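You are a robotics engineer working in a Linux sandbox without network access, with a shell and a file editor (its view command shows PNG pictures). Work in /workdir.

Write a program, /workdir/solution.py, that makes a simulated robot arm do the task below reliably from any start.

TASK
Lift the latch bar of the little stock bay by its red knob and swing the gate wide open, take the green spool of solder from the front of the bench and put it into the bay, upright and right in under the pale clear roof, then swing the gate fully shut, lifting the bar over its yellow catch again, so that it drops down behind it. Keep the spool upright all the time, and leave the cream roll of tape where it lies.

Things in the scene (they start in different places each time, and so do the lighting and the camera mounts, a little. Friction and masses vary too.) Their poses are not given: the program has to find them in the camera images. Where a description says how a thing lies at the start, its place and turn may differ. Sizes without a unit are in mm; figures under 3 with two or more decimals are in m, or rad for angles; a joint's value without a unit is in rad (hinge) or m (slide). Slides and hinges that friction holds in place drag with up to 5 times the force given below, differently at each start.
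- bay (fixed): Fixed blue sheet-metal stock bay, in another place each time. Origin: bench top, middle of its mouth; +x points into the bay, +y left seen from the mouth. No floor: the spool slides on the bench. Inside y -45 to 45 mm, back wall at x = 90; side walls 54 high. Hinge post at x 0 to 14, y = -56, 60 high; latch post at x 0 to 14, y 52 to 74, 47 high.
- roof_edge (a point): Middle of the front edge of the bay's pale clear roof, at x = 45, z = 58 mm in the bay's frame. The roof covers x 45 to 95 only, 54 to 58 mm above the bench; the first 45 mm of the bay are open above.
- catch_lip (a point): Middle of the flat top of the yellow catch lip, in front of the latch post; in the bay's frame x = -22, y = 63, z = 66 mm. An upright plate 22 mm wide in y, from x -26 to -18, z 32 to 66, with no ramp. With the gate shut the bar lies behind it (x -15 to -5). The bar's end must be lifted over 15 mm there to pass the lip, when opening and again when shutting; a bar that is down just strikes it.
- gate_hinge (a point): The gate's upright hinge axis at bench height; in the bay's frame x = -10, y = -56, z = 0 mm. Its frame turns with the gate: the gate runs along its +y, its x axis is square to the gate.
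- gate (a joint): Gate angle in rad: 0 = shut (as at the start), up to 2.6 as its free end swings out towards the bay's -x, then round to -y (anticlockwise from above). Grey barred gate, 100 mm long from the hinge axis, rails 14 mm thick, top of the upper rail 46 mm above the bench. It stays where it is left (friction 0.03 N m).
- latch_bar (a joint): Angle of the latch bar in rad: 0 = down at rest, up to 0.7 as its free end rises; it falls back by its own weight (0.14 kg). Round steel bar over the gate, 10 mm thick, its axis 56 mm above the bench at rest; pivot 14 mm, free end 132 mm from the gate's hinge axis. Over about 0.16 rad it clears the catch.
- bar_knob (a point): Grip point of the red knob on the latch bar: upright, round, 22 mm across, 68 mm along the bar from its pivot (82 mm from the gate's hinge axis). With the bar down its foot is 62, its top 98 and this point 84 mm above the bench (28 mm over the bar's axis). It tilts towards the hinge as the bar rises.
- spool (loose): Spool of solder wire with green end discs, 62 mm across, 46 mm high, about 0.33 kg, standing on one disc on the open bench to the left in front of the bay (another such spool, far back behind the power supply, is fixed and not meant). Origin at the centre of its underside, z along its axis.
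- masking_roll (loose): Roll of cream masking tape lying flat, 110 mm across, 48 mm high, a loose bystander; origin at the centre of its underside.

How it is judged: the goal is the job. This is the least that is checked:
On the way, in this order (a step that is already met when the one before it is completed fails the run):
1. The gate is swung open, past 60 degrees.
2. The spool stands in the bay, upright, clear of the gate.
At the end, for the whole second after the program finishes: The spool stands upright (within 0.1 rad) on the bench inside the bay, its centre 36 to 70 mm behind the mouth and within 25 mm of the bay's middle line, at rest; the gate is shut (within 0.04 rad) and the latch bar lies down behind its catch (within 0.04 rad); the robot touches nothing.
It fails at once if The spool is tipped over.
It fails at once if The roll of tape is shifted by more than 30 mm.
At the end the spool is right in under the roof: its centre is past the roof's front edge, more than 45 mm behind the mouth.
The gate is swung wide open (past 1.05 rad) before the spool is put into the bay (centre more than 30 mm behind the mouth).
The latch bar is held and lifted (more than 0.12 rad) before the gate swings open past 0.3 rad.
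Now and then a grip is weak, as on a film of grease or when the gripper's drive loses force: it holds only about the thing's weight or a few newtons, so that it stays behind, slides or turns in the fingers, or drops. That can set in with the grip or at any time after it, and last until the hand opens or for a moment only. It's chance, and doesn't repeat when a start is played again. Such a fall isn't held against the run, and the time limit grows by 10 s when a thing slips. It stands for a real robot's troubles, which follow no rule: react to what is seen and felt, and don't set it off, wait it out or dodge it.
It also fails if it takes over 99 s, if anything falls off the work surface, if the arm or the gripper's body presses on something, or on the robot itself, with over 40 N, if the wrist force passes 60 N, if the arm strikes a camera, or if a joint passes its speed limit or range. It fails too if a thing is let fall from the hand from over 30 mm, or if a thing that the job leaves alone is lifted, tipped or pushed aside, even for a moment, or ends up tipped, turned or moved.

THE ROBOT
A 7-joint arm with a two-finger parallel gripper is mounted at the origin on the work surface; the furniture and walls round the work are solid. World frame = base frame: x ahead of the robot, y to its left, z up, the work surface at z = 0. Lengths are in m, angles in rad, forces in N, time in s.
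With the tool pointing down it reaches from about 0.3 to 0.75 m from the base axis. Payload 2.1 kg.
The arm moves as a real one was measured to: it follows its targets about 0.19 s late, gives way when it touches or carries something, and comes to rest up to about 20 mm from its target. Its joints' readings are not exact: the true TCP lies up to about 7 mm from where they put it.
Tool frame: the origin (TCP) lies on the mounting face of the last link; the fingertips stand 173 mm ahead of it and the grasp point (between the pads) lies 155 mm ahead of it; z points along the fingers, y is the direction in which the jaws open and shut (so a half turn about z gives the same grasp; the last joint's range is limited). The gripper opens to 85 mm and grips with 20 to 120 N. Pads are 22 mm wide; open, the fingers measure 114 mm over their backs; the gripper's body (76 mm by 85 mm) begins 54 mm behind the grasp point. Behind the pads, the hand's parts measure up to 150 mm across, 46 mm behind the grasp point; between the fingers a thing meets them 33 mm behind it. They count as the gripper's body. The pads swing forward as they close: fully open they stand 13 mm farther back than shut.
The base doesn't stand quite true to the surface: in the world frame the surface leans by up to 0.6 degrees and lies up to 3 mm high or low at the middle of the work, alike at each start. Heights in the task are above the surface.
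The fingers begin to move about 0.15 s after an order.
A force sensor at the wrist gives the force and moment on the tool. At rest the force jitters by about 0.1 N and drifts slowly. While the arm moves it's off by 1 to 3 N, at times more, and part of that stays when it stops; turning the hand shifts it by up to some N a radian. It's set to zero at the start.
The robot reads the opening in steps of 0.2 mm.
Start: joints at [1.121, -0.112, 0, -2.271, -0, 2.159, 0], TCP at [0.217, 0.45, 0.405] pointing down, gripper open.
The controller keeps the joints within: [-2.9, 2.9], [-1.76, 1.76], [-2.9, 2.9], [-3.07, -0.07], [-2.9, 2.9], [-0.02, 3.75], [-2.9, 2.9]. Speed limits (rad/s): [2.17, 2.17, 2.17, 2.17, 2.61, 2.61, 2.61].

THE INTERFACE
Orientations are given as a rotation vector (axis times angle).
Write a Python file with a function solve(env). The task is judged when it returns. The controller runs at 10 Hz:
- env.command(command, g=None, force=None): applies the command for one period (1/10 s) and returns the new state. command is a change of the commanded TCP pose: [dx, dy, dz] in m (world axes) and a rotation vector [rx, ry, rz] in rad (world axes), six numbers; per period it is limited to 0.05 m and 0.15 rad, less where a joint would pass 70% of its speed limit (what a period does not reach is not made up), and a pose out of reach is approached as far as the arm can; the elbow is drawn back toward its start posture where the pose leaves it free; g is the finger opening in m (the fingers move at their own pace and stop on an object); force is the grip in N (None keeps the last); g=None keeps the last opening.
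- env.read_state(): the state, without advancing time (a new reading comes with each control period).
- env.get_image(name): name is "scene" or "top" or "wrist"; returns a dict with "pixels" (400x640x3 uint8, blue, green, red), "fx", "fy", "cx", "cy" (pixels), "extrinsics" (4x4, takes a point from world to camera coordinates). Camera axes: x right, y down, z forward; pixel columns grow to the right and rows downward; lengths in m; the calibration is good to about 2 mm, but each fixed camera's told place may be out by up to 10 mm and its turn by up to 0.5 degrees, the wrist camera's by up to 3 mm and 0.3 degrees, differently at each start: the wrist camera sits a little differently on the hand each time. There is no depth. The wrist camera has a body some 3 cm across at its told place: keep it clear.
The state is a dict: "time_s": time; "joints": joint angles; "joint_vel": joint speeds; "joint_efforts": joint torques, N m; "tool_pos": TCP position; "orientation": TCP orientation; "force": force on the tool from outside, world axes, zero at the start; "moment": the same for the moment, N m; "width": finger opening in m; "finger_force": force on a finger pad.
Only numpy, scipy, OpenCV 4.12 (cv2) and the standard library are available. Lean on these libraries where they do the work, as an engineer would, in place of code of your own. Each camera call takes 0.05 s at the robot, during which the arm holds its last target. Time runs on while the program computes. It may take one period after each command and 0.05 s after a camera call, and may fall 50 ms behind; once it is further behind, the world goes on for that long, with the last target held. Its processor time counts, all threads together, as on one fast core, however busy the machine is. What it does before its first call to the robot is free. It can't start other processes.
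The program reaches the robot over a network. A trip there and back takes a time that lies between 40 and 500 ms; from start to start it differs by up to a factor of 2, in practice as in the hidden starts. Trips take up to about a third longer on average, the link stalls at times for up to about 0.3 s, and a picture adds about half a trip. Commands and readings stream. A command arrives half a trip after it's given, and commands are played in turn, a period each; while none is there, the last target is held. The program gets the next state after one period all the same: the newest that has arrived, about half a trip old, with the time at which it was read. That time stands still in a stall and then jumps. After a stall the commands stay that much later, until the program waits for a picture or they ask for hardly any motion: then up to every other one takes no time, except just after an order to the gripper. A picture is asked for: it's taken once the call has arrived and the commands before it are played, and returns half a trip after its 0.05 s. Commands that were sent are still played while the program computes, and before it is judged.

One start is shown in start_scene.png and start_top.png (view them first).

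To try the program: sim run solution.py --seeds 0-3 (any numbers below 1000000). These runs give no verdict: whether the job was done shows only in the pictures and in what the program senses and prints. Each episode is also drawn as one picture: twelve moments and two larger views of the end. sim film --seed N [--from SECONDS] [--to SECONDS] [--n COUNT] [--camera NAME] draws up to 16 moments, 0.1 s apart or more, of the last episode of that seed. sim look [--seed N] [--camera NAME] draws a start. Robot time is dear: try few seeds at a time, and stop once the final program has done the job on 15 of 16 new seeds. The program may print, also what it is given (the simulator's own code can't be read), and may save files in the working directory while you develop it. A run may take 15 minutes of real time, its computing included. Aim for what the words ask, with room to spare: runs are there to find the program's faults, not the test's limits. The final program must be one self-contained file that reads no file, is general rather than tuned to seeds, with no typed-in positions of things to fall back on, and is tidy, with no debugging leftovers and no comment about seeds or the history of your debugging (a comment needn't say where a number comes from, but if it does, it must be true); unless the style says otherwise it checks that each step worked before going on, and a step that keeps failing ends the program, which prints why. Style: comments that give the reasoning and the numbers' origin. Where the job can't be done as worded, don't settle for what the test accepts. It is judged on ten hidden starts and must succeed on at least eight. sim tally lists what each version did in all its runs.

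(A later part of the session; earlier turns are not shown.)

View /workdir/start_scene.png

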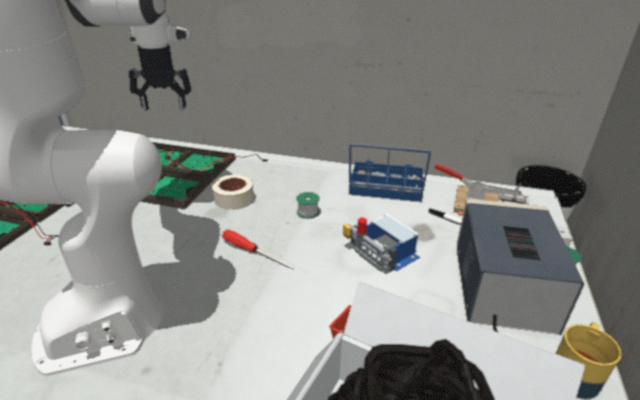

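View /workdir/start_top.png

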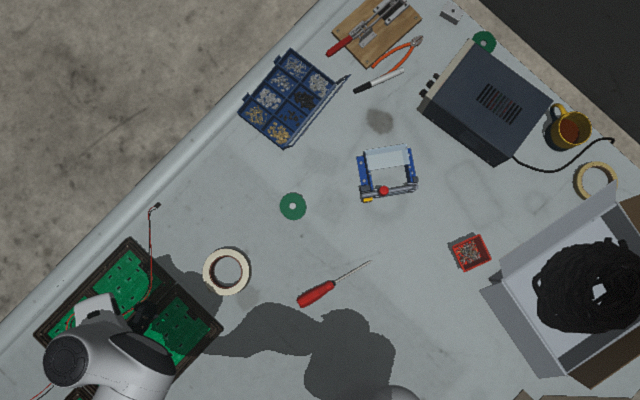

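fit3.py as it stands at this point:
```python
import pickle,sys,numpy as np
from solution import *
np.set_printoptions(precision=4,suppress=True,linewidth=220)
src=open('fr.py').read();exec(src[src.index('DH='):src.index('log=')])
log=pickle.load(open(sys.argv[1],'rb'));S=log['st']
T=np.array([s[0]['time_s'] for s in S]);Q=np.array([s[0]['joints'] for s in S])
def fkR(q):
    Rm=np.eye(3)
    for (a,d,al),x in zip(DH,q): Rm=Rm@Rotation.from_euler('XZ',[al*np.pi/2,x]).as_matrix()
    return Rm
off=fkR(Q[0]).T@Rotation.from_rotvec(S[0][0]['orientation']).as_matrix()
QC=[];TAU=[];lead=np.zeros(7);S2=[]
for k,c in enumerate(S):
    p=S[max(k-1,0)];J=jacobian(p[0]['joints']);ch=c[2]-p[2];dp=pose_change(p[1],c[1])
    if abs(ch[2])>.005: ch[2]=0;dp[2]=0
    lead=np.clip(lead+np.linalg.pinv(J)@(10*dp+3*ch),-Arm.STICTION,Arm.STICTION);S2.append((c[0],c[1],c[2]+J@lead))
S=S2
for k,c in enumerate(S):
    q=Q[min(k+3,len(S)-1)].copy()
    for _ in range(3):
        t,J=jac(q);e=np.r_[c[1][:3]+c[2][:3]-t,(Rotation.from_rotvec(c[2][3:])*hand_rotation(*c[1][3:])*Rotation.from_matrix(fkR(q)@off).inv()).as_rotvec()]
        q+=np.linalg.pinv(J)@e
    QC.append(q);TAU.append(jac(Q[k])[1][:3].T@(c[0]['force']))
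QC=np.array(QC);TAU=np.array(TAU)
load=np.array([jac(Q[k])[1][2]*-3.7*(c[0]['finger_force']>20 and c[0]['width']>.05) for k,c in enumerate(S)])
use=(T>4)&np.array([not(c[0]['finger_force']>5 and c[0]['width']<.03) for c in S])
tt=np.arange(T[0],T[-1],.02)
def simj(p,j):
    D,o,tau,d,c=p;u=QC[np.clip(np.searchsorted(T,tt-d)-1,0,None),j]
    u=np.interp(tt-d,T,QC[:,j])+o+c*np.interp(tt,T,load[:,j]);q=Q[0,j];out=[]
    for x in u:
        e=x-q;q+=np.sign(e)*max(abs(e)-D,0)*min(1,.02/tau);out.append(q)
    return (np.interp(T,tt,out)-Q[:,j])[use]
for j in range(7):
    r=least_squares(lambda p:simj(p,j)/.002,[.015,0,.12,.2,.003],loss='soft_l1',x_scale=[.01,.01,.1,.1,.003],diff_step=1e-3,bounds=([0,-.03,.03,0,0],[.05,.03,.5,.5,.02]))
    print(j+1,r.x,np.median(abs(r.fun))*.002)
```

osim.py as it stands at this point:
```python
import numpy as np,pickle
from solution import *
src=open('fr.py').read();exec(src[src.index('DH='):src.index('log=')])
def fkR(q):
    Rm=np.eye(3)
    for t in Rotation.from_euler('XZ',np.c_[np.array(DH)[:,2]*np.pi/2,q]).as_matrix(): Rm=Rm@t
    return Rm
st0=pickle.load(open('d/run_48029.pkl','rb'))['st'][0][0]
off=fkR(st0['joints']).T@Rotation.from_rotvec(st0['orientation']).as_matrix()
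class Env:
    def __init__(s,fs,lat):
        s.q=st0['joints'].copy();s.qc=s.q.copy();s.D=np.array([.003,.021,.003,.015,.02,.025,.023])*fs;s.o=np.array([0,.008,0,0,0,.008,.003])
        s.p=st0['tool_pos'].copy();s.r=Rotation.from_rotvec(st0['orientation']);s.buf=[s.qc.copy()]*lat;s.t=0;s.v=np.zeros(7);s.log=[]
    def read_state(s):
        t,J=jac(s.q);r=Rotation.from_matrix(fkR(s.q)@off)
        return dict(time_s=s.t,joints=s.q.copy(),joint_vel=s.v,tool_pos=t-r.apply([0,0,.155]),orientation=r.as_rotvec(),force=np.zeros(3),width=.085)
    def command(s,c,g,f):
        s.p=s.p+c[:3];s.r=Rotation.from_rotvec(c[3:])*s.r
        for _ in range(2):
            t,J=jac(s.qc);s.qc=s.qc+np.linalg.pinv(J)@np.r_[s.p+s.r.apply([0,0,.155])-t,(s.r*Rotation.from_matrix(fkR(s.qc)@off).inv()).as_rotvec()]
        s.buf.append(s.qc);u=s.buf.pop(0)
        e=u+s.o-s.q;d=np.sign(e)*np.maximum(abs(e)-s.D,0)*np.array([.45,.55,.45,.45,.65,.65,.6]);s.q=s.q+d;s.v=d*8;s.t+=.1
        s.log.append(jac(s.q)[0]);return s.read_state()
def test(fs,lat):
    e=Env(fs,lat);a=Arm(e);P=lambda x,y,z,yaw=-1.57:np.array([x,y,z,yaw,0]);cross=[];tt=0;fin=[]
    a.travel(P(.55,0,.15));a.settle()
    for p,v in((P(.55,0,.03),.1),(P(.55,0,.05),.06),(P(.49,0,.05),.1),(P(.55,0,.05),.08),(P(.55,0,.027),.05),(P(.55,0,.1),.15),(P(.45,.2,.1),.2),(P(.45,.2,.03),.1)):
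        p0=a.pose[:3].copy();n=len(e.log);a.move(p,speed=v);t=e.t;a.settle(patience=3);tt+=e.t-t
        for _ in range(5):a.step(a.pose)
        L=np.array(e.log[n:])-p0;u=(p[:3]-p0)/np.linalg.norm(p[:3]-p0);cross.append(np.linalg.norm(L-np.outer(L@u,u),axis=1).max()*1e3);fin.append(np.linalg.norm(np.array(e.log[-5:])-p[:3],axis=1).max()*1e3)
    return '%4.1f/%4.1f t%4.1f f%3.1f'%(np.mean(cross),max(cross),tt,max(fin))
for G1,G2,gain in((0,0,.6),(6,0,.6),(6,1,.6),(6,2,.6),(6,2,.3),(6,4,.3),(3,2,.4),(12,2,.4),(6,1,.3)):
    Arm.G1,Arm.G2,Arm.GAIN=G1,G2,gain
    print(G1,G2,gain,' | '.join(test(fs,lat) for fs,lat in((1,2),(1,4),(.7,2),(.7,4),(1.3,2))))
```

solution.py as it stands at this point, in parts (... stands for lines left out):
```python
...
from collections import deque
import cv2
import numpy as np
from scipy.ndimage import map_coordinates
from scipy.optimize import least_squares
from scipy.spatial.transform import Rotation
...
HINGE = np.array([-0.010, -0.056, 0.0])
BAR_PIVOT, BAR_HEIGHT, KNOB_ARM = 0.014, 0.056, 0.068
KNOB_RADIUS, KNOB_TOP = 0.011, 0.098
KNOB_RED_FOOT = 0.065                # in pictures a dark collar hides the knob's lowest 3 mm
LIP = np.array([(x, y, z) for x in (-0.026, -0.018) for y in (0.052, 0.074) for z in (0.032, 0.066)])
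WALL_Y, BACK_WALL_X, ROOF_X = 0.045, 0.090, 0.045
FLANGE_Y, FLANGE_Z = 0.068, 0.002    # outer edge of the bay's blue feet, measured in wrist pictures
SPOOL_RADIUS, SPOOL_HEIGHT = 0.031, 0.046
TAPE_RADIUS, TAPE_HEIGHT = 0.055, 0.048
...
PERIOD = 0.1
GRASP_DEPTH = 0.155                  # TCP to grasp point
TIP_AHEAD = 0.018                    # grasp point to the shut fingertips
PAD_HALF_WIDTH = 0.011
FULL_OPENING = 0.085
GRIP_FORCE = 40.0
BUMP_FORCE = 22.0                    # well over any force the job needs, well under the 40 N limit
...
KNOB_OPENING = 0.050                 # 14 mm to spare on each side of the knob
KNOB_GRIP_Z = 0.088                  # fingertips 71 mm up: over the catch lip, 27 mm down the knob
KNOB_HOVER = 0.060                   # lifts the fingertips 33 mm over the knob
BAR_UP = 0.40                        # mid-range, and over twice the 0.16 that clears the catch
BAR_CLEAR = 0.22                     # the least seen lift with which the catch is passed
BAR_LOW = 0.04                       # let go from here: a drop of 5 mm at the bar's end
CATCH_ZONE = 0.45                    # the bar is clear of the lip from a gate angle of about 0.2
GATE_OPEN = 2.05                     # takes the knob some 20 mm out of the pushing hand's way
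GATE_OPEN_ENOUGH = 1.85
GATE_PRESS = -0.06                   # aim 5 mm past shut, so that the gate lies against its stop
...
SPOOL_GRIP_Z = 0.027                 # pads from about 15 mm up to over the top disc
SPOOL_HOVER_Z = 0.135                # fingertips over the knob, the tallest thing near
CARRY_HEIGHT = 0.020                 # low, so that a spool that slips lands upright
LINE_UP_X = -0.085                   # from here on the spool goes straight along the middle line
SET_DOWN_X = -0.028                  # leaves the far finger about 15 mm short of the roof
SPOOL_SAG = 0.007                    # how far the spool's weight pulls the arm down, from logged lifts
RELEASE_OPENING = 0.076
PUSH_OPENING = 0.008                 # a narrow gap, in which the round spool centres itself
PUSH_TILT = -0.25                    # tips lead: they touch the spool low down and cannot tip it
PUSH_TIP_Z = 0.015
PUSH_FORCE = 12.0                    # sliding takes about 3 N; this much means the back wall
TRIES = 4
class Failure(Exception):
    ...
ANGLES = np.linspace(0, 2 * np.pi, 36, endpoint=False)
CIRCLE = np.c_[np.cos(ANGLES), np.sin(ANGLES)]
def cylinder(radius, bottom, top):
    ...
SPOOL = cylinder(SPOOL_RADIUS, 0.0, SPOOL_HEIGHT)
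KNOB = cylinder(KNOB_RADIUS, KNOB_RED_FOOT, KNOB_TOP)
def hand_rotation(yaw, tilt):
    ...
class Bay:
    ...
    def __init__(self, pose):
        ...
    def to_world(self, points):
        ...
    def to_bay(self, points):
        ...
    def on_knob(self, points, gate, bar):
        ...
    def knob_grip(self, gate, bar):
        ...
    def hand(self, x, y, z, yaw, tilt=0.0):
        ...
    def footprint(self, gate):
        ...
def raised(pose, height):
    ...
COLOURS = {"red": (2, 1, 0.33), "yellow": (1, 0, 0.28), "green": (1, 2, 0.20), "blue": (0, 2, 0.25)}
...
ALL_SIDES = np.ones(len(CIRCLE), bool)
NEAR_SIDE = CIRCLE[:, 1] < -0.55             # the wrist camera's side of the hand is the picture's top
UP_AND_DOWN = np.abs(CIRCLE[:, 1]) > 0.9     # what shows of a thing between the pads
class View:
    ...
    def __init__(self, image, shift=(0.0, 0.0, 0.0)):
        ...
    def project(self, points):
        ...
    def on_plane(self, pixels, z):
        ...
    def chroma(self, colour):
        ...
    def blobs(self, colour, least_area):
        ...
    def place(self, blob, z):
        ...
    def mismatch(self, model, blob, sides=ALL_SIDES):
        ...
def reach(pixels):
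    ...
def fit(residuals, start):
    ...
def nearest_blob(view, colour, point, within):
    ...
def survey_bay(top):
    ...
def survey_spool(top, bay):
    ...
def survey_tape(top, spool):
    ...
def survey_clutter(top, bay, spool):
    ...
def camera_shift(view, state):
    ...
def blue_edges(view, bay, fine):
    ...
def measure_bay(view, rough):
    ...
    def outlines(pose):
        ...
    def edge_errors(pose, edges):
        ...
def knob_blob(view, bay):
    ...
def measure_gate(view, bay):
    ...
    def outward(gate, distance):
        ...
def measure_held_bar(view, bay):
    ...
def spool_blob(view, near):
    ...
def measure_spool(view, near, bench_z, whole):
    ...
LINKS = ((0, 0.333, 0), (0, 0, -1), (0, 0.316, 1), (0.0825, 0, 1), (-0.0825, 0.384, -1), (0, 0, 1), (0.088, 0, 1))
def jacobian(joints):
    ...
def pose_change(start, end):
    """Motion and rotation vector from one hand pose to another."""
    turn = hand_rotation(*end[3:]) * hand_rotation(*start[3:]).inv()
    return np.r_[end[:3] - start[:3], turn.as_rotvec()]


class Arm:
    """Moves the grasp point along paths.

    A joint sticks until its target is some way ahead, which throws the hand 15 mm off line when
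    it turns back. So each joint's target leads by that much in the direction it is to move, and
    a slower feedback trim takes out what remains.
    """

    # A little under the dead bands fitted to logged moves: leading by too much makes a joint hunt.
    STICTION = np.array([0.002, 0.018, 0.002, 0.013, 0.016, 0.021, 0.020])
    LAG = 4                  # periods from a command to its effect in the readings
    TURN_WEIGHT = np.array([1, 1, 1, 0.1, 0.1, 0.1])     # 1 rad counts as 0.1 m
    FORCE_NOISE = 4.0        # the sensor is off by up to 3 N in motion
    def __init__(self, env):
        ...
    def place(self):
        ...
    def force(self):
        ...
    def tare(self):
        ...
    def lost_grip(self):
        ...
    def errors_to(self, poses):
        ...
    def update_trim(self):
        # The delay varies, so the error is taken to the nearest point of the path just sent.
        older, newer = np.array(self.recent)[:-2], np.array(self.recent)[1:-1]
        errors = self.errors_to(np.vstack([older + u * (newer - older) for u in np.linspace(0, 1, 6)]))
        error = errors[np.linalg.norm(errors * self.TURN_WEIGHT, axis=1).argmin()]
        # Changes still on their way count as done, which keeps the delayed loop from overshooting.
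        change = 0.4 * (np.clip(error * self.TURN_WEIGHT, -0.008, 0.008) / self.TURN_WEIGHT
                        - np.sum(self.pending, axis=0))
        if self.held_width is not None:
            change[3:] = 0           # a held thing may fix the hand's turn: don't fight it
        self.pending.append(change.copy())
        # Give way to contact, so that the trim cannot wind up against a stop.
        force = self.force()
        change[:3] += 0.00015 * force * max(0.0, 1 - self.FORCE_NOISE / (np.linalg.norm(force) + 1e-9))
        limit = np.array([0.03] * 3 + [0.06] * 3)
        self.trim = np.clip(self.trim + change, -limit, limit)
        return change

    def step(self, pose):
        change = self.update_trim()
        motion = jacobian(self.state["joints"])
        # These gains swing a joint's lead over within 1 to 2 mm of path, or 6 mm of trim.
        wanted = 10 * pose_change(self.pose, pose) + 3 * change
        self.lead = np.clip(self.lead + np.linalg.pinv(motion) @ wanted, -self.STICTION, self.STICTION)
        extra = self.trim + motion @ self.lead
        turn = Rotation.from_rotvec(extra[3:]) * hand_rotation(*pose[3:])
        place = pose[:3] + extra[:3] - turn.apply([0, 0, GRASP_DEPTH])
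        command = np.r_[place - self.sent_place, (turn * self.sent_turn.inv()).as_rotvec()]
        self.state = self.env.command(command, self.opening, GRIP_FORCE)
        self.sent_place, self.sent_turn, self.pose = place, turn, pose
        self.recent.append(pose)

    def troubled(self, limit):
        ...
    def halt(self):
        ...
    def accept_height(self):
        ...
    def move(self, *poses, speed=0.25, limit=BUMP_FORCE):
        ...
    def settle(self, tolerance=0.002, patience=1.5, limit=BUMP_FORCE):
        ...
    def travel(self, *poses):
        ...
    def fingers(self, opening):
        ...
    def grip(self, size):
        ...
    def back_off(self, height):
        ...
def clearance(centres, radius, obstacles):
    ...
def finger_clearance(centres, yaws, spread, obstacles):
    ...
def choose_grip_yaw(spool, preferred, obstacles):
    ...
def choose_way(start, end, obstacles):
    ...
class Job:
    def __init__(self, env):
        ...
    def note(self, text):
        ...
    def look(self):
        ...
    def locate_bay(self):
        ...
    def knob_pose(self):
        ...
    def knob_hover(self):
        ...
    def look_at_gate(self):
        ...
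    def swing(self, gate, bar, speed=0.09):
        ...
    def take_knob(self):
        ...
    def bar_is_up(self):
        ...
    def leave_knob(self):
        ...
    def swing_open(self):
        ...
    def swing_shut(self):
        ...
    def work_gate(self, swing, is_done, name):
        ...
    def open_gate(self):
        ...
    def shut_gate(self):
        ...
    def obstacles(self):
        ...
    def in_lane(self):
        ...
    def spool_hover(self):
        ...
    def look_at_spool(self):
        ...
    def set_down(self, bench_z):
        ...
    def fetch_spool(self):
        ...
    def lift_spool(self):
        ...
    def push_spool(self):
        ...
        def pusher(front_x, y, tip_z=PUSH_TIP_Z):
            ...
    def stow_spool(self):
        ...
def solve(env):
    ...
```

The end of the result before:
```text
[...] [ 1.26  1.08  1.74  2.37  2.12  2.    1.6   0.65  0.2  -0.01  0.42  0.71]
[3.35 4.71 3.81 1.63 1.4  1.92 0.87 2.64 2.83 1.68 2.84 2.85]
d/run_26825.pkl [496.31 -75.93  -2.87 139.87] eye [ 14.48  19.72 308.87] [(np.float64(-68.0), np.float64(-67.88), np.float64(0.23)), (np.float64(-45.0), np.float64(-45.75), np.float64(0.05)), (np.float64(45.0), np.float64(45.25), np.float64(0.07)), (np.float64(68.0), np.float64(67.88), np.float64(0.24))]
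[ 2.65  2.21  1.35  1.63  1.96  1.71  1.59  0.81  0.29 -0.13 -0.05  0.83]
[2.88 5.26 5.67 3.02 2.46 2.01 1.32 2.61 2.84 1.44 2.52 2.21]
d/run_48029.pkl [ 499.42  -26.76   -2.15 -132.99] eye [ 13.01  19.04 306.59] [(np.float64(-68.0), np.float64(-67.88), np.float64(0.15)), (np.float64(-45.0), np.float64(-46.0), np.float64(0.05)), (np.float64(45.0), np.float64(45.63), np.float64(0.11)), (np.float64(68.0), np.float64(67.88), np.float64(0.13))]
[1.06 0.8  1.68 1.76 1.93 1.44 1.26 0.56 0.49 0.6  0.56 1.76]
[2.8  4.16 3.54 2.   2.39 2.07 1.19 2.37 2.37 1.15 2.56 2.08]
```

```bash
cd /workdir; python3 - <<'E'
s=open('fit3.py').read()
s=s[:s.index("tt=np.arange")]+'''
dt=.01;tt=np.arange(T[0],T[-1],dt)
def simj(p,j):
    D,o,tau,d,w=p
    u=np.interp(tt-d,T,QC[:,j])+o+(.006*np.interp(tt,T,load[:,j]) if j==1 else 0);q=Q[0,j];v=0;out=[];k=w*w*dt
    for x in u.tolist():
        v2=v+k*(x-q);v=(v2-k*D if v2>k*D else v2+k*D if v2<-k*D else 0)/(1+k*tau);q+=v*dt;out.append(q)
    return (np.interp(T,tt,out)-Q[:,j])[use]
for j in range(7):
    r=least_squares(lambda p:simj(p,j)/.002,[.015,0.001,.19,.12,10],loss='soft_l1',x_scale=[.01,.01,.1,.1,3],diff_step=1e-2,bounds=([0,-.03,.03,0,2],[.05,.03,.5,.5,60]))
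    print(j+1,r.x,np.median(abs(r.fun))*.002)
'''
open('fit4.py','w').write(s)
E
for f in d/run_*.pkl; do python3 fit4.py $f; done
```

```text
1 [ 0.005   0.0016  0.1991  0.0922 24.4763] 0.0040441264791590825
2 [ 0.0212  0.0084  0.1549  0.1266 10.2856] 0.00308958222169934
3 [ 0.0075 -0.0017  0.2024  0.      6.8788] 0.004758327684002071
4 [ 0.0169 -0.0025  0.1378  0.1666 13.8021] 0.004643124472210047
5 [ 0.0192 -0.0049  0.12    0.11   28.999 ] 0.008474487557665417
6 [ 0.0227  0.0086  0.0783  0.1726 50.7766] 0.003860550390643258
7 [ 0.028   0.0042  0.1388  0.0787 12.9859] 0.009841356350296315
1 [0.0097 0.0064 0.1807 0.12   7.4973] 0.006759423444638535
2 [ 0.0212  0.0092  0.1401  0.2366 10.7284] 0.0052067746493720535
3 [ 0.0053 -0.0023  0.1644  0.1296  6.3459] 0.006252865052360446
4 [ 0.0206 -0.0018  0.1626  0.1966  8.2969] 0.006292100202447859
5 [ 0.0167 -0.0024  0.0907  0.2283 23.0989] 0.008892840461632509
6 [ 0.0203  0.0077  0.1167  0.2366 16.1846] 0.006081523031477243
7 [0.0302 0.0039 0.1797 0.0766 8.2759] 0.007329293998433184
```

```bash
cd /workdir; python3 - <<'E'
s=open('solution.py').read()
def rep(a,b):
    global s
    assert s.count(a)==1,(s.count(a),a); s=s.replace(a,b)
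rep("    STICTION = np.array([0.002, 0.018, 0.002, 0.013, 0.016, 0.021, 0.020])\n","    STICTION = np.array([0.004, 0.018, 0.004, 0.015, 0.015, 0.018, 0.022])\n    G1=10;G2=3;GAIN=.4;V0=1;CLIP=.008\n")
rep("10 * pose_change(self.pose, pose) + 3 * change","self.G1 * pose_change(self.pose, pose) + self.G2 * change")
rep("change = 0.4 * (np.clip(error * self.TURN_WEIGHT, -0.008, 0.008) / self.TURN_WEIGHT","speed = np.linalg.norm((self.recent[-1] - self.recent[0]) * self.TURN_WEIGHT[:5]) / 0.7\n        change = self.GAIN * (np.clip(error * self.TURN_WEIGHT, -self.CLIP, self.CLIP) / self.TURN_WEIGHT / (1 + (speed / self.V0) ** 2)")
open('tune_sol.py','w').write(s)
o=open('osim.py').read().replace("from solution import *","from tune_sol import *").replace("d/run_48029.pkl","d/run_48029.pkl")
o=o[:o.index("class Env")]+'''
from multiprocessing import Pool
def fk(q):
    T=Rotation.from_euler('XZ',np.c_[np.array(DH)[:,2]*np.pi/2,q]).as_matrix();F=np.eye(3);p=np.zeros(3)
    for (a,d,_),t in zip(DH,T): p=p+a*F[:,0];F=F@t;p=p+d*F[:,2]
    return p+.262*F[:,2],Rotation.from_matrix(F@off)
class Env:
    def __init__(s,fs,lat):
        s.q=st0['joints'].copy();s.qc=s.q.copy();s.D=np.array([.006,.021,.006,.0185,.018,.022,.028])*fs;s.o=np.array([.003,.009,-.002,-.002,-.003,.008,.004])
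        s.p=st0['tool_pos'].copy();s.r=Rotation.from_rotvec(st0['orientation']);s.buf=[s.qc.copy()]*(lat+1);s.t=0;s.v=np.zeros(7);s.log=[]
        s.k=np.array([10,10.5,8,11,20,20,11.])**2*.01;s.tau=np.array([.18,.15,.18,.15,.11,.10,.16])
    def read_state(s):
        t,r=fk(s.q);s.log.append(t)
        return dict(time_s=s.t,joints=s.q.copy(),joint_vel=s.v,tool_pos=t-r.apply([0,0,.155]),orientation=r.as_rotvec(),force=np.zeros(3),width=.085)
    def command(s,c,g,f):
        s.p=s.p+c[:3];s.r=Rotation.from_rotvec(c[3:])*s.r
        J=np.linalg.pinv(jacobian(s.qc))
        for _ in range(2):
            t,r=fk(s.qc);s.qc=s.qc+J@np.r_[s.p+s.r.apply([0,0,.155])-t,(s.r*r.inv()).as_rotvec()]
        s.buf.append(s.qc);u0=s.buf.pop(0);u1=s.buf[0]
        for i in range(10):
            v=s.v+s.k*(u0+(u1-u0)*(i+1)/10+s.o-s.q);s.v=np.sign(v)*np.maximum(abs(v)-s.k*s.D,0)/(1+s.k*s.tau);s.q=s.q+s.v*.01
        s.t+=.1;return s.read_state()
def test(fs,lat):
    e=Env(fs,lat);a=Arm(e);P=lambda x,y,z,yaw=-1.57,t=0:np.array([x,y,z,yaw,t]);cross=[];tt=0;fin=[]
    a.travel(P(.515,-.045,.175,t=.1));a.travel(P(.49,.026,.148))
    for p,v,hold in((P(.49,.026,.088),.1,1),(P(.49,.026,.148),.12,0),(P(.45,.25,.135),.25,0),(P(.45,.25,.09),.15,0),(P(.45,.25,.027),.1,1),(P(.45,.25,.047),.06,0),(P(.42,0,.047),.13,0),(P(.48,0,.047),.08,0),(P(.48,0,.027),.04,1),(P(.48,0,.1),.12,0),(P(.42,0,.135,0),.25,0),(P(.42,0,.09,0,-.25),.15,0),(P(.42,0,.03,0,-.25),.1,1),(P(.52,0,.03,0,-.25),.05,0),(P(.495,0,.03,0,-.25),.08,1)):
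        p0=a.pose[:3].copy();n=len(e.log);a.move(p,speed=v);t=e.t;a.settle(patience=3,tolerance=.002 if hold else .004);tt+=e.t-t
        if hold:
            for _ in range(5):a.step(a.pose)
            fin.append(np.linalg.norm(np.array(e.log[-5:])-p[:3],axis=1).max()*1e3)
        L=np.array(e.log[n:])-p0;d=p[:3]-p0;u=np.clip(L@d/(d@d),0,1)
        if v<.14:cross.append(np.linalg.norm(L-np.outer(u,d),axis=1).max()*1e3)
    return np.mean(cross),max(cross),tt,np.mean(fin),max(fin)
base=Arm.STICTION.copy()
def ev(p):
    Arm.G1,Arm.G2,Arm.GAIN,Arm.V0,Arm.CLIP,sc=p;Arm.STICTION=base*sc
    r=np.array([test(fs,lat) for fs,lat in((1,1),(1,2),(1,4),(.85,3),(1.15,2))]);m=r.mean(0)
    return m@[1,.5,.25,1,.5],p,m,r.max(0)
if __name__=='__main__':
    np.set_printoptions(precision=1,suppress=True)
    import random;random.seed(1)
    C=[(10,3,.4,1,.008,1),(0,0,.6,1,.008,1)]+[tuple(random.choice(x) for x in((3,6,10,20),(0,.5,1,1.5,2,3),(.1,.15,.25,.4,.6),(.02,.05,.1,1),(.003,.005,.008),(.8,1,1.1,1.2))) for _ in range(170)]
    with Pool(4) as p: Rr=p.map(ev,C)
    for r in Rr[:2]+sorted(Rr,key=lambda r:r[0])[:16]: print('%.1f'%r[0],*r[1:])
'''
open('osim2.py','w').write(o)
E
time OMP_NUM_THREADS=1 OPENBLAS_NUM_THREADS=1 python3 osim2.py
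```

```text
26.3 (10, 3, 0.4, 1, 0.008, 1) [ 6.4 27.2 10.6  2.1  3.2] [ 7.  30.1 14.3  3.   4.9]
32.7 (0, 0, 0.6, 1, 0.008, 1) [10.7 22.4 25.1  2.4  4.2] [12.6 28.  26.9  3.5  6.1]
24.0 (3, 3, 0.6, 0.05, 0.005, 1) [ 5.8 24.5 10.   2.   3. ] [ 6.5 28.7 14.1  2.9  4.8]
25.4 (20, 0.5, 0.6, 0.02, 0.005, 1) [ 6.2 25.3 10.2  2.3  3.4] [ 7.4 27.9 16.8  3.6  5.5]
25.4 (20, 3, 0.15, 1, 0.005, 1) [ 6.1 25.4 11.4  2.2  3. ] [ 6.7 28.2 16.   3.   4.2]
25.4 (20, 3, 0.1, 0.1, 0.005, 1) [ 5.9 25.4 11.2  2.3  3.5] [ 6.7 28.3 16.5  3.1  7.2]
25.4 (20, 1.5, 0.15, 0.1, 0.005, 1) [ 6.  25.5 11.3  2.3  3.2] [ 6.8 28.5 16.4  2.9  4.4]
25.5 (10, 3, 0.25, 0.02, 0.008, 1) [ 5.8 26.1  9.7  2.4  3.8] [ 6.4 27.5 13.6  3.4  7.6]
25.7 (20, 1, 0.15, 1, 0.008, 1) [ 6.3 25.8 11.3  2.2  3. ] [ 7.3 31.  16.5  2.9  4.3]
25.7 (20, 3, 0.25, 0.1, 0.003, 1) [ 5.9 26.4 10.6  2.2  3.4] [ 6.9 30.2 14.6  3.2  5.8]
25.7 (20, 3, 0.25, 0.1, 0.003, 1) [ 5.9 26.4 10.6  2.2  3.4] [ 6.9 30.2 14.6  3.2  5.8]
25.7 (10, 3, 0.4, 0.05, 0.008, 1.1) [ 5.8 27.1  8.8  2.4  3.6] [ 6.7 32.5 12.5  3.5  6.3]
25.7 (20, 2, 0.15, 0.02, 0.008, 1) [ 5.8 26.1 11.1  2.3  3.6] [ 6.9 29.2 17.1  3.4  6.8]
25.8 (20, 3, 0.15, 0.1, 0.008, 0.8) [ 6.4 25.  14.9  2.   2.5] [ 7.1 28.7 19.   2.3  3. ]
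26.0 (20, 1.5, 0.25, 0.1, 0.005, 1) [ 6.  25.6 10.6  2.6  4. ] [ 6.9 29.1 15.   3.7  5.9]
26.0 (20, 0, 0.4, 0.1, 0.008, 1) [ 6.8 24.7 11.9  2.2  3.5] [ 8.4 28.8 15.9  2.9  4.5]
26.1 (6, 2, 0.4, 0.05, 0.008, 0.8) [ 6.7 25.7 13.   1.8  3. ] [ 7.8 28.9 16.   2.8  6.9]
26.1 (6, 1.5, 0.6, 0.05, 0.005, 0.8) [ 6.6 25.4 12.8  2.   3.3] [ 7.8 29.5 18.1  3.1  4.4]

real	1m19.002s
user	5m4.023s
sys	0m0.118s
```

```bash
cd /workdir; python3 - <<'E'
s=open('fit3.py').read()
s=s[:s.index("tt=np.arange")]+'''
E=np.array([c[0]['joint_efforts'] for c in S]);V=np.array([c[0]['joint_vel'] for c in S])
for k in range(3,len(S)):
    if float(sys.argv[2])<T[k]<float(sys.argv[3]): print('%.2f'%T[k],*['| c%7.1f q%7.1f v%5.0f t%6.2f'%(QC[k,j]*1e3,Q[k,j]*1e3,V[k,j]*1e3,E[k,j]) for j in (1,3,5)])
'''
open('fit5.py','w').write(s)
E
python3 fit5.py d/run_26825.pkl 47.7 50.4;echo; python3 fit5.py d/run_48029.pkl 5.6 8.2
```

```text
47.73 | c  -43.1 q  -58.5 v   -3 t-25.56 | c-2497.2 q-2518.8 v    0 t 20.85 | c 2431.1 q 2464.7 v   -4 t  1.68
47.83 | c  -26.4 q  -58.3 v   14 t-24.52 | c-2523.8 q-2518.8 v   -3 t 19.70 | c 2471.4 q 2464.4 v    1 t  1.72
47.93 | c   -7.2 q  -52.1 v  113 t-23.95 | c-2526.1 q-2520.0 v  -33 t 18.53 | c 2492.6 q 2464.4 v    0 t  2.48
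48.02 | c   19.6 q  -38.4 v  185 t-25.03 | c-2529.0 q-2523.4 v  -41 t 19.07 | c 2524.2 q 2465.6 v   69 t  3.15
48.11 | c   51.5 q  -21.0 v  231 t-25.55 | c-2530.6 q-2527.2 v  -45 t 18.93 | c 2564.7 q 2477.9 v  211 t  3.10
48.22 | c   80.7 q    7.3 v  287 t-26.30 | c-2533.2 q-2531.5 v  -35 t 18.54 | c 2604.1 q 2507.3 v  320 t  3.08
48.33 | c  101.8 q   42.4 v  309 t-27.51 | c-2535.5 q-2534.3 v  -11 t 18.19 | c 2633.3 q 2547.7 v  360 t  3.05
48.42 | c  112.3 q   69.9 v  286 t-28.53 | c-2536.0 q-2534.6 v    2 t 17.93 | c 2646.8 q 2579.6 v  330 t  3.03
48.52 | c  116.8 q   94.6 v  207 t-29.56 | c-2531.6 q-2534.6 v   -2 t 17.97 | c 2651.0 q 2608.2 v  240 t  3.06
48.62 | c  109.0 q  110.1 v  104 t-29.99 | c-2523.3 q-2534.6 v    1 t 18.19 | c 2641.6 q 2626.0 v  128 t  3.13
48.73 | c   89.0 q  115.6 v    2 t-29.86 | c-2517.1 q-2534.6 v   -1 t 18.77 | c 2627.8 q 2635.9 v   49 t  3.11
48.83 | c   77.6 q  115.6 v   -2 t-31.04 | c-2513.1 q-2532.2 v   53 t 19.34 | c 2622.4 q 2638.7 v   -3 t  3.12
48.92 | c   69.8 q  114.7 v  -25 t-31.73 | c-2513.2 q-2525.0 v   95 t 19.13 | c 2613.5 q 2638.7 v    1 t  2.77
49.03 | c   66.4 q  109.3 v  -73 t-31.40 | c-2522.0 q-2515.9 v   69 t 18.87 | c 2601.7 q 2638.7 v   -1 t  2.43
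49.13 | c   66.1 q  101.0 v  -88 t-30.61 | c-2536.8 q-2511.3 v   19 t 18.60 | c 2594.0 q 2638.7 v    4 t  1.94
49.23 | c   83.2 q   93.6 v  -46 t-29.81 | c-2535.7 q-2511.1 v    3 t 17.46 | c 2590.9 q 2636.1 v  -79 t  1.55
49.33 | c  106.3 q   91.7 v    4 t-29.55 | c-2526.6 q-2512.4 v  -44 t 16.61 | c 2589.4 q 2624.8 v -119 t  1.59
49.42 | c  106.7 q   91.7 v   -0 t-28.66 | c-2535.6 q-2519.6 v -103 t 17.28 | c 2602.5 q 2616.1 v  -72 t  1.67
49.53 | c   97.2 q   93.4 v   47 t-27.78 | c-2537.6 q-2529.4 v  -62 t 17.62 | c 2620.7 q 2610.6 v  -26 t  1.73
49.63 | c   89.3 q   99.8 v   66 t-28.72 | c-2531.0 q-2533.7 v  -28 t 17.49 | c 2636.6 q 2610.2 v   -1 t  2.18
49.73 | c   80.3 q  104.3 v    6 t-29.87 | c-2522.0 q-2534.6 v   -1 t 18.27 | c 2641.9 q 2610.2 v   -4 t  3.11
49.83 | c   72.8 q  104.3 v   -3 t-30.95 | c-2518.0 q-2534.4 v   12 t 19.34 | c 2643.7 q 2618.9 v  156 t  3.13
49.93 | c   74.7 q  103.4 v  -23 t-31.49 | c-2509.8 q-2530.3 v   72 t 19.45 | c 2632.6 q 2632.8 v  105 t  3.11
50.02 | c   72.1 q  100.2 v  -51 t-31.18 | c-2513.5 q-2523.7 v   81 t 19.07 | c 2610.0 q 2638.7 v   38 t  3.08
50.13 | c   72.5 q   93.4 v  -50 t-30.14 | c-2523.8 q-2515.3 v   57 t 18.69 | c 2593.6 q 2639.5 v    2 t  2.55
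50.23 | c   92.2 q   89.7 v  -15 t-29.72 | c-2523.8 q-2513.2 v    4 t 18.07 | c 2587.1 q 2639.3 v  -18 t  1.64
50.33 | c  106.5 q   89.3 v   -4 t-29.44 | c-2518.1 q-2513.3 v   -7 t 17.32 | c 2583.9 q 2629.1 v -168 t  1.79

5.68 | c   56.9 q   30.2 v    4 t-28.30 | c-2431.2 q-2378.5 v -206 t 19.31 | c 2475.5 q 2399.5 v  141 t  2.93
5.78 | c   77.7 q   33.3 v   71 t-27.98 | c-2437.4 q-2398.1 v -211 t 19.84 | c 2504.4 q 2414.2 v  199 t  3.11
5.85 | c  104.3 q   41.3 v  140 t-28.38 | c-2440.4 q-2412.5 v -174 t 19.92 | c 2539.1 q 2431.2 v  256 t  3.13
5.97 | c  132.3 q   61.6 v  203 t-29.07 | c-2441.9 q-2428.7 v -111 t 19.55 | c 2574.7 q 2464.5 v  310 t  3.11
6.08 | c  156.0 q   85.8 v  234 t-29.04 | c-2445.0 q-2437.4 v  -44 t 18.34 | c 2606.5 q 2500.3 v  349 t  2.61
6.18 | c  171.2 q  112.4 v  254 t-30.11 | c-2445.9 q-2441.0 v  -23 t 18.44 | c 2624.8 q 2535.2 v  313 t  3.06
6.28 | c  179.7 q  137.7 v  242 t-31.08 | c-2444.8 q-2442.2 v   -5 t 18.20 | c 2632.3 q 2565.3 v  284 t  3.08
6.38 | c  180.6 q  159.6 v  185 t-32.02 | c-2431.7 q-2442.3 v   -2 t 18.19 | c 2628.7 q 2590.0 v  202 t  3.09
6.48 | c  176.1 q  173.9 v   92 t-32.74 | c-2415.2 q-2442.3 v   -1 t 18.89 | c 2613.3 q 2605.8 v  114 t  3.14
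6.56 | c  162.0 q  178.1 v   15 t-32.71 | c-2409.6 q-2442.3 v    1 t 19.59 | c 2597.0 q 2612.1 v   63 t  3.17
6.67 | c  154.8 q  178.3 v   -2 t-32.81 | c-2407.2 q-2439.1 v   67 t 19.72 | c 2587.6 q 2615.6 v   -4 t  2.97
6.78 | c  146.6 q  178.3 v    1 t-33.41 | c-2405.8 q-2429.4 v  100 t 19.29 | c 2575.2 q 2615.6 v   -1 t  2.30
6.86 | c  137.8 q  178.1 v   -4 t-33.82 | c-2413.6 q-2421.3 v   88 t 19.09 | c 2570.0 q 2615.6 v   -0 t  1.93
6.97 | c  132.7 q  176.0 v  -32 t-34.08 | c-2424.7 q-2414.1 v   38 t 19.32 | c 2565.2 q 2615.4 v  -12 t  1.62
7.08 | c  132.5 q  171.5 v  -57 t-33.95 | c-2429.0 q-2411.7 v    3 t 19.28 | c 2560.2 q 2611.5 v  -59 t  1.65
7.18 | c  142.1 q  165.3 v  -49 t-33.33 | c-2424.8 q-2411.7 v   -4 t 18.31 | c 2557.6 q 2602.3 v -109 t  1.66
7.28 | c  151.2 q  162.0 v  -16 t-33.15 | c-2425.7 q-2411.7 v   -1 t 17.79 | c 2559.7 q 2591.4 v  -99 t  1.68
7.38 | c  150.8 q  161.7 v    1 t-32.77 | c-2440.5 q-2412.5 v  -17 t 17.91 | c 2573.9 q 2583.4 v  -62 t  1.68
7.48 | c  147.2 q  161.7 v   -0 t-31.91 | c-2444.5 q-2415.0 v  -34 t 17.77 | c 2588.1 q 2578.7 v  -31 t  1.66
7.58 | c  145.3 q  161.7 v    1 t-31.56 | c-2445.9 q-2420.1 v  -69 t 17.51 | c 2596.1 q 2577.7 v   -2 t  1.87
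7.68 | c  148.2 q  161.7 v   -4 t-32.34 | c-2439.2 q-2427.3 v  -63 t 18.29 | c 2597.8 q 2577.7 v    2 t  2.62
7.78 | c  153.8 q  161.7 v   -1 t-32.61 | c-2423.8 q-2430.8 v  -16 t 18.23 | c 2599.9 q 2577.7 v    0 t  2.97
7.88 | c  157.5 q  161.7 v   -0 t-32.72 | c-2414.6 q-2431.0 v   -0 t 18.54 | c 2607.0 q 2578.5 v   19 t  3.10
7.97 | c  158.5 q  161.7 v    1 t-32.98 | c-2414.0 q-2431.0 v    3 t 19.52 | c 2614.8 q 2582.4 v   70 t  3.11
8.08 | c  157.9 q  161.8 v    5 t-32.51 | c-2416.0 q-2428.5 v   50 t 19.21 | c 2615.2 q 2594.2 v  117 t  2.41
8.15 | c  159.4 q  161.8 v    5 t-33.56 | c-2417.4 q-2427.3 v    2 t 21.05 | c 2598.0 q 2595.4 v   -5 t  3.71
```

```bash
cd /workdir; python3 - <<'E'
s=open('fit3.py').read()
s=s[:s.index("tt=np.arange")]+'''
E=np.array([c[0]['joint_efforts'] for c in S]);V=np.array([c[0]['joint_vel'] for c in S])
def Jf(q):
    J=jacobian(q).copy();z=fkR(q)[:,2]*.155;J[:3]-=np.cross(J[3:].T,z).T;return J
JJ=np.array([Jf(q) for q in Q])
# slow part (gravity) by smooth features of the posture
def feats(q):
    a=q[1];b=q[1]-q[3];c=b-q[5];return [1,np.sin(a),np.cos(a),np.sin(b),np.cos(b),np.sin(c),q[2],q[4],q[2]*np.sin(b)]
G=np.array([feats(q) for q in Q]);nf=G.shape[1]
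for d in (.05,.1,.15,.2,.25,.3):
    e=np.array([np.interp(T-d,T,QC[:,j]) for j in range(7)]).T-Q
    A=[];y=[]
    for k in np.nonzero(use&(np.abs(V).max(1)<.4))[0]:
        J=JJ[k];Kx=J[:3].T@J[:3];Kr=J[3:].T@J[3:]
        A.append(np.c_[Kx@e[k],Kr@e[k],np.diag(e[k]),-Kx@V[k],-Kr@V[k],-np.diag(V[k]),np.kron(np.eye(7),G[k])]);y.append(E[k])
    A=np.vstack(A);y=np.concatenate(y);w=np.ones(len(y))
    for _ in range(15):
        x=np.linalg.lstsq(A*w[:,None],y*w,rcond=None)[0];r=A@x-y;w=(1+(r/.1)**2)**-.35
    print(d,np.round(x[:18],1),np.median(abs(r)))
# friction torque
for j in range(7):
    m=use&(abs(V[:,j])>.015)&(abs(V[:,j])<.4)&(np.array([c[0]['finger_force'] for c in S])<5)
    A=np.c_[np.sign(V[m,j]),V[m,j],np.gradient(V[:,j],T+np.arange(len(T))*1e-6)[m].clip(-3,3),G[m]]
    x=least_squares(lambda x:(A@x-E[m,j])/.1,np.linalg.lstsq(A,E[m,j],rcond=None)[0],loss='soft_l1').x;print(j+1,x[:3],np.median(abs(A@x-E[m,j])))
'''
open('fit6.py','w').write(s)
E
for f in d/run_*.pkl; do python3 fit6.py $f; done
```

```text
0.05 [66.8  7.5 20.6 31.6 11.  25.7 10.2 12.8 10.8 -0.1 -0.4  1.4  4.4 -0.6  4.9 -1.1  0.2  1.6] 0.22568107712247298
0.1 [105.6   8.8  19.1  33.9  12.7  33.6  11.6  16.1  12.2   1.3   0.3   1.3   4.4  -0.6   6.1  -1.6   0.5   1.4] 0.2016807490688497
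0.15 [157.   11.   18.4  32.9  13.   36.2  13.   18.5  11.3   0.9   1.2  -0.1   3.3  -1.6   5.5  -2.1   0.2   0.6] 0.19577531124653366
0.2 [141.5  11.2  16.   24.4   8.5  28.9  13.7  18.6  10.3  -2.8   1.   -2.1   0.3  -3.6   2.4  -2.6  -0.6  -0. ] 0.20727743178242383
0.25 [120.7  10.   16.1  21.2   8.3  25.5  13.   17.5  10.3  -7.2   0.1  -3.5  -1.5  -4.1   0.1  -3.2  -1.7  -0.6] 0.23701526398298864
0.3 [ 93.7   8.4  16.8  20.    7.6  25.5  12.1  17.   10.1 -10.2  -0.6  -4.6  -3.   -4.7  -1.6  -3.9  -2.6  -1.3] 0.2493044457499486
1 [ 1.0114 -0.495   0.9078] 0.1091086007508818
2 [ 1.1996 -0.5706  1.3763] 0.1792605178483324
3 [0.6065 1.0839 0.9877] 0.14594777023484493
4 [0.9352 0.1693 0.9107] 0.11666451077719842
5 [0.7789 0.1343 0.064 ] 0.024032732711809834
6 [0.7096 0.1816 0.0138] 0.040684262984362896
7 [0.5387 0.001  0.0446] 0.007915111427032162
0.05 [108.9   1.   17.9  23.2   7.4  10.   23.8  12.2  10.2  16.3  -1.4   1.7   2.4   1.3   0.1   4.2   0.4   2.6] 0.23011396732280565
0.1 [141.7   2.2  24.1  28.8  12.3  12.9  27.   16.   11.8  15.8  -0.8   4.2   4.    2.4   1.9   3.9   1.    2.3] 0.20446221869475628
0.15 [161.9   5.5  34.   34.5  14.3  19.4  28.1  18.2  11.3   7.4   0.1   7.1   5.2   2.7   5.2   2.4   0.8   1.8] 0.18383587871887264
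0.2 [172.8   7.4  41.1  35.1  16.8  24.5  27.8  19.5  11.1   1.8   0.5   7.3   4.4   2.    6.1   0.6   0.2   1.1] 0.16893628379850756
0.25 [175.    8.2  43.5  33.5  18.6  29.8  27.4  19.9  11.2  -4.6   0.4   6.5   2.9   1.2   6.1  -1.4  -0.7   0.4] 0.1674814070293565
0.3 [135.6   8.   43.1  31.8  21.   34.3  26.8  18.4  11.4 -13.6   0.    4.4   0.6   0.5   4.8  -3.2  -1.7  -0.3] 0.17834806680441284
1 [ 0.9097 -0.3321  0.5141] 0.08732872941434522
2 [1.0792 0.0079 1.2309] 0.21438956414062282
3 [ 0.695  -0.7591  0.9905] 0.13936767141216275
4 [ 0.9815 -0.2674  0.7807] 0.11903896296283634
5 [0.7976 0.0019 0.0731] 0.018746530751917012
6 [0.7218 0.008  0.0055] 0.03085676160275974
7 [ 0.5391 -0.0088  0.043 ] 0.0073024327416874035
```

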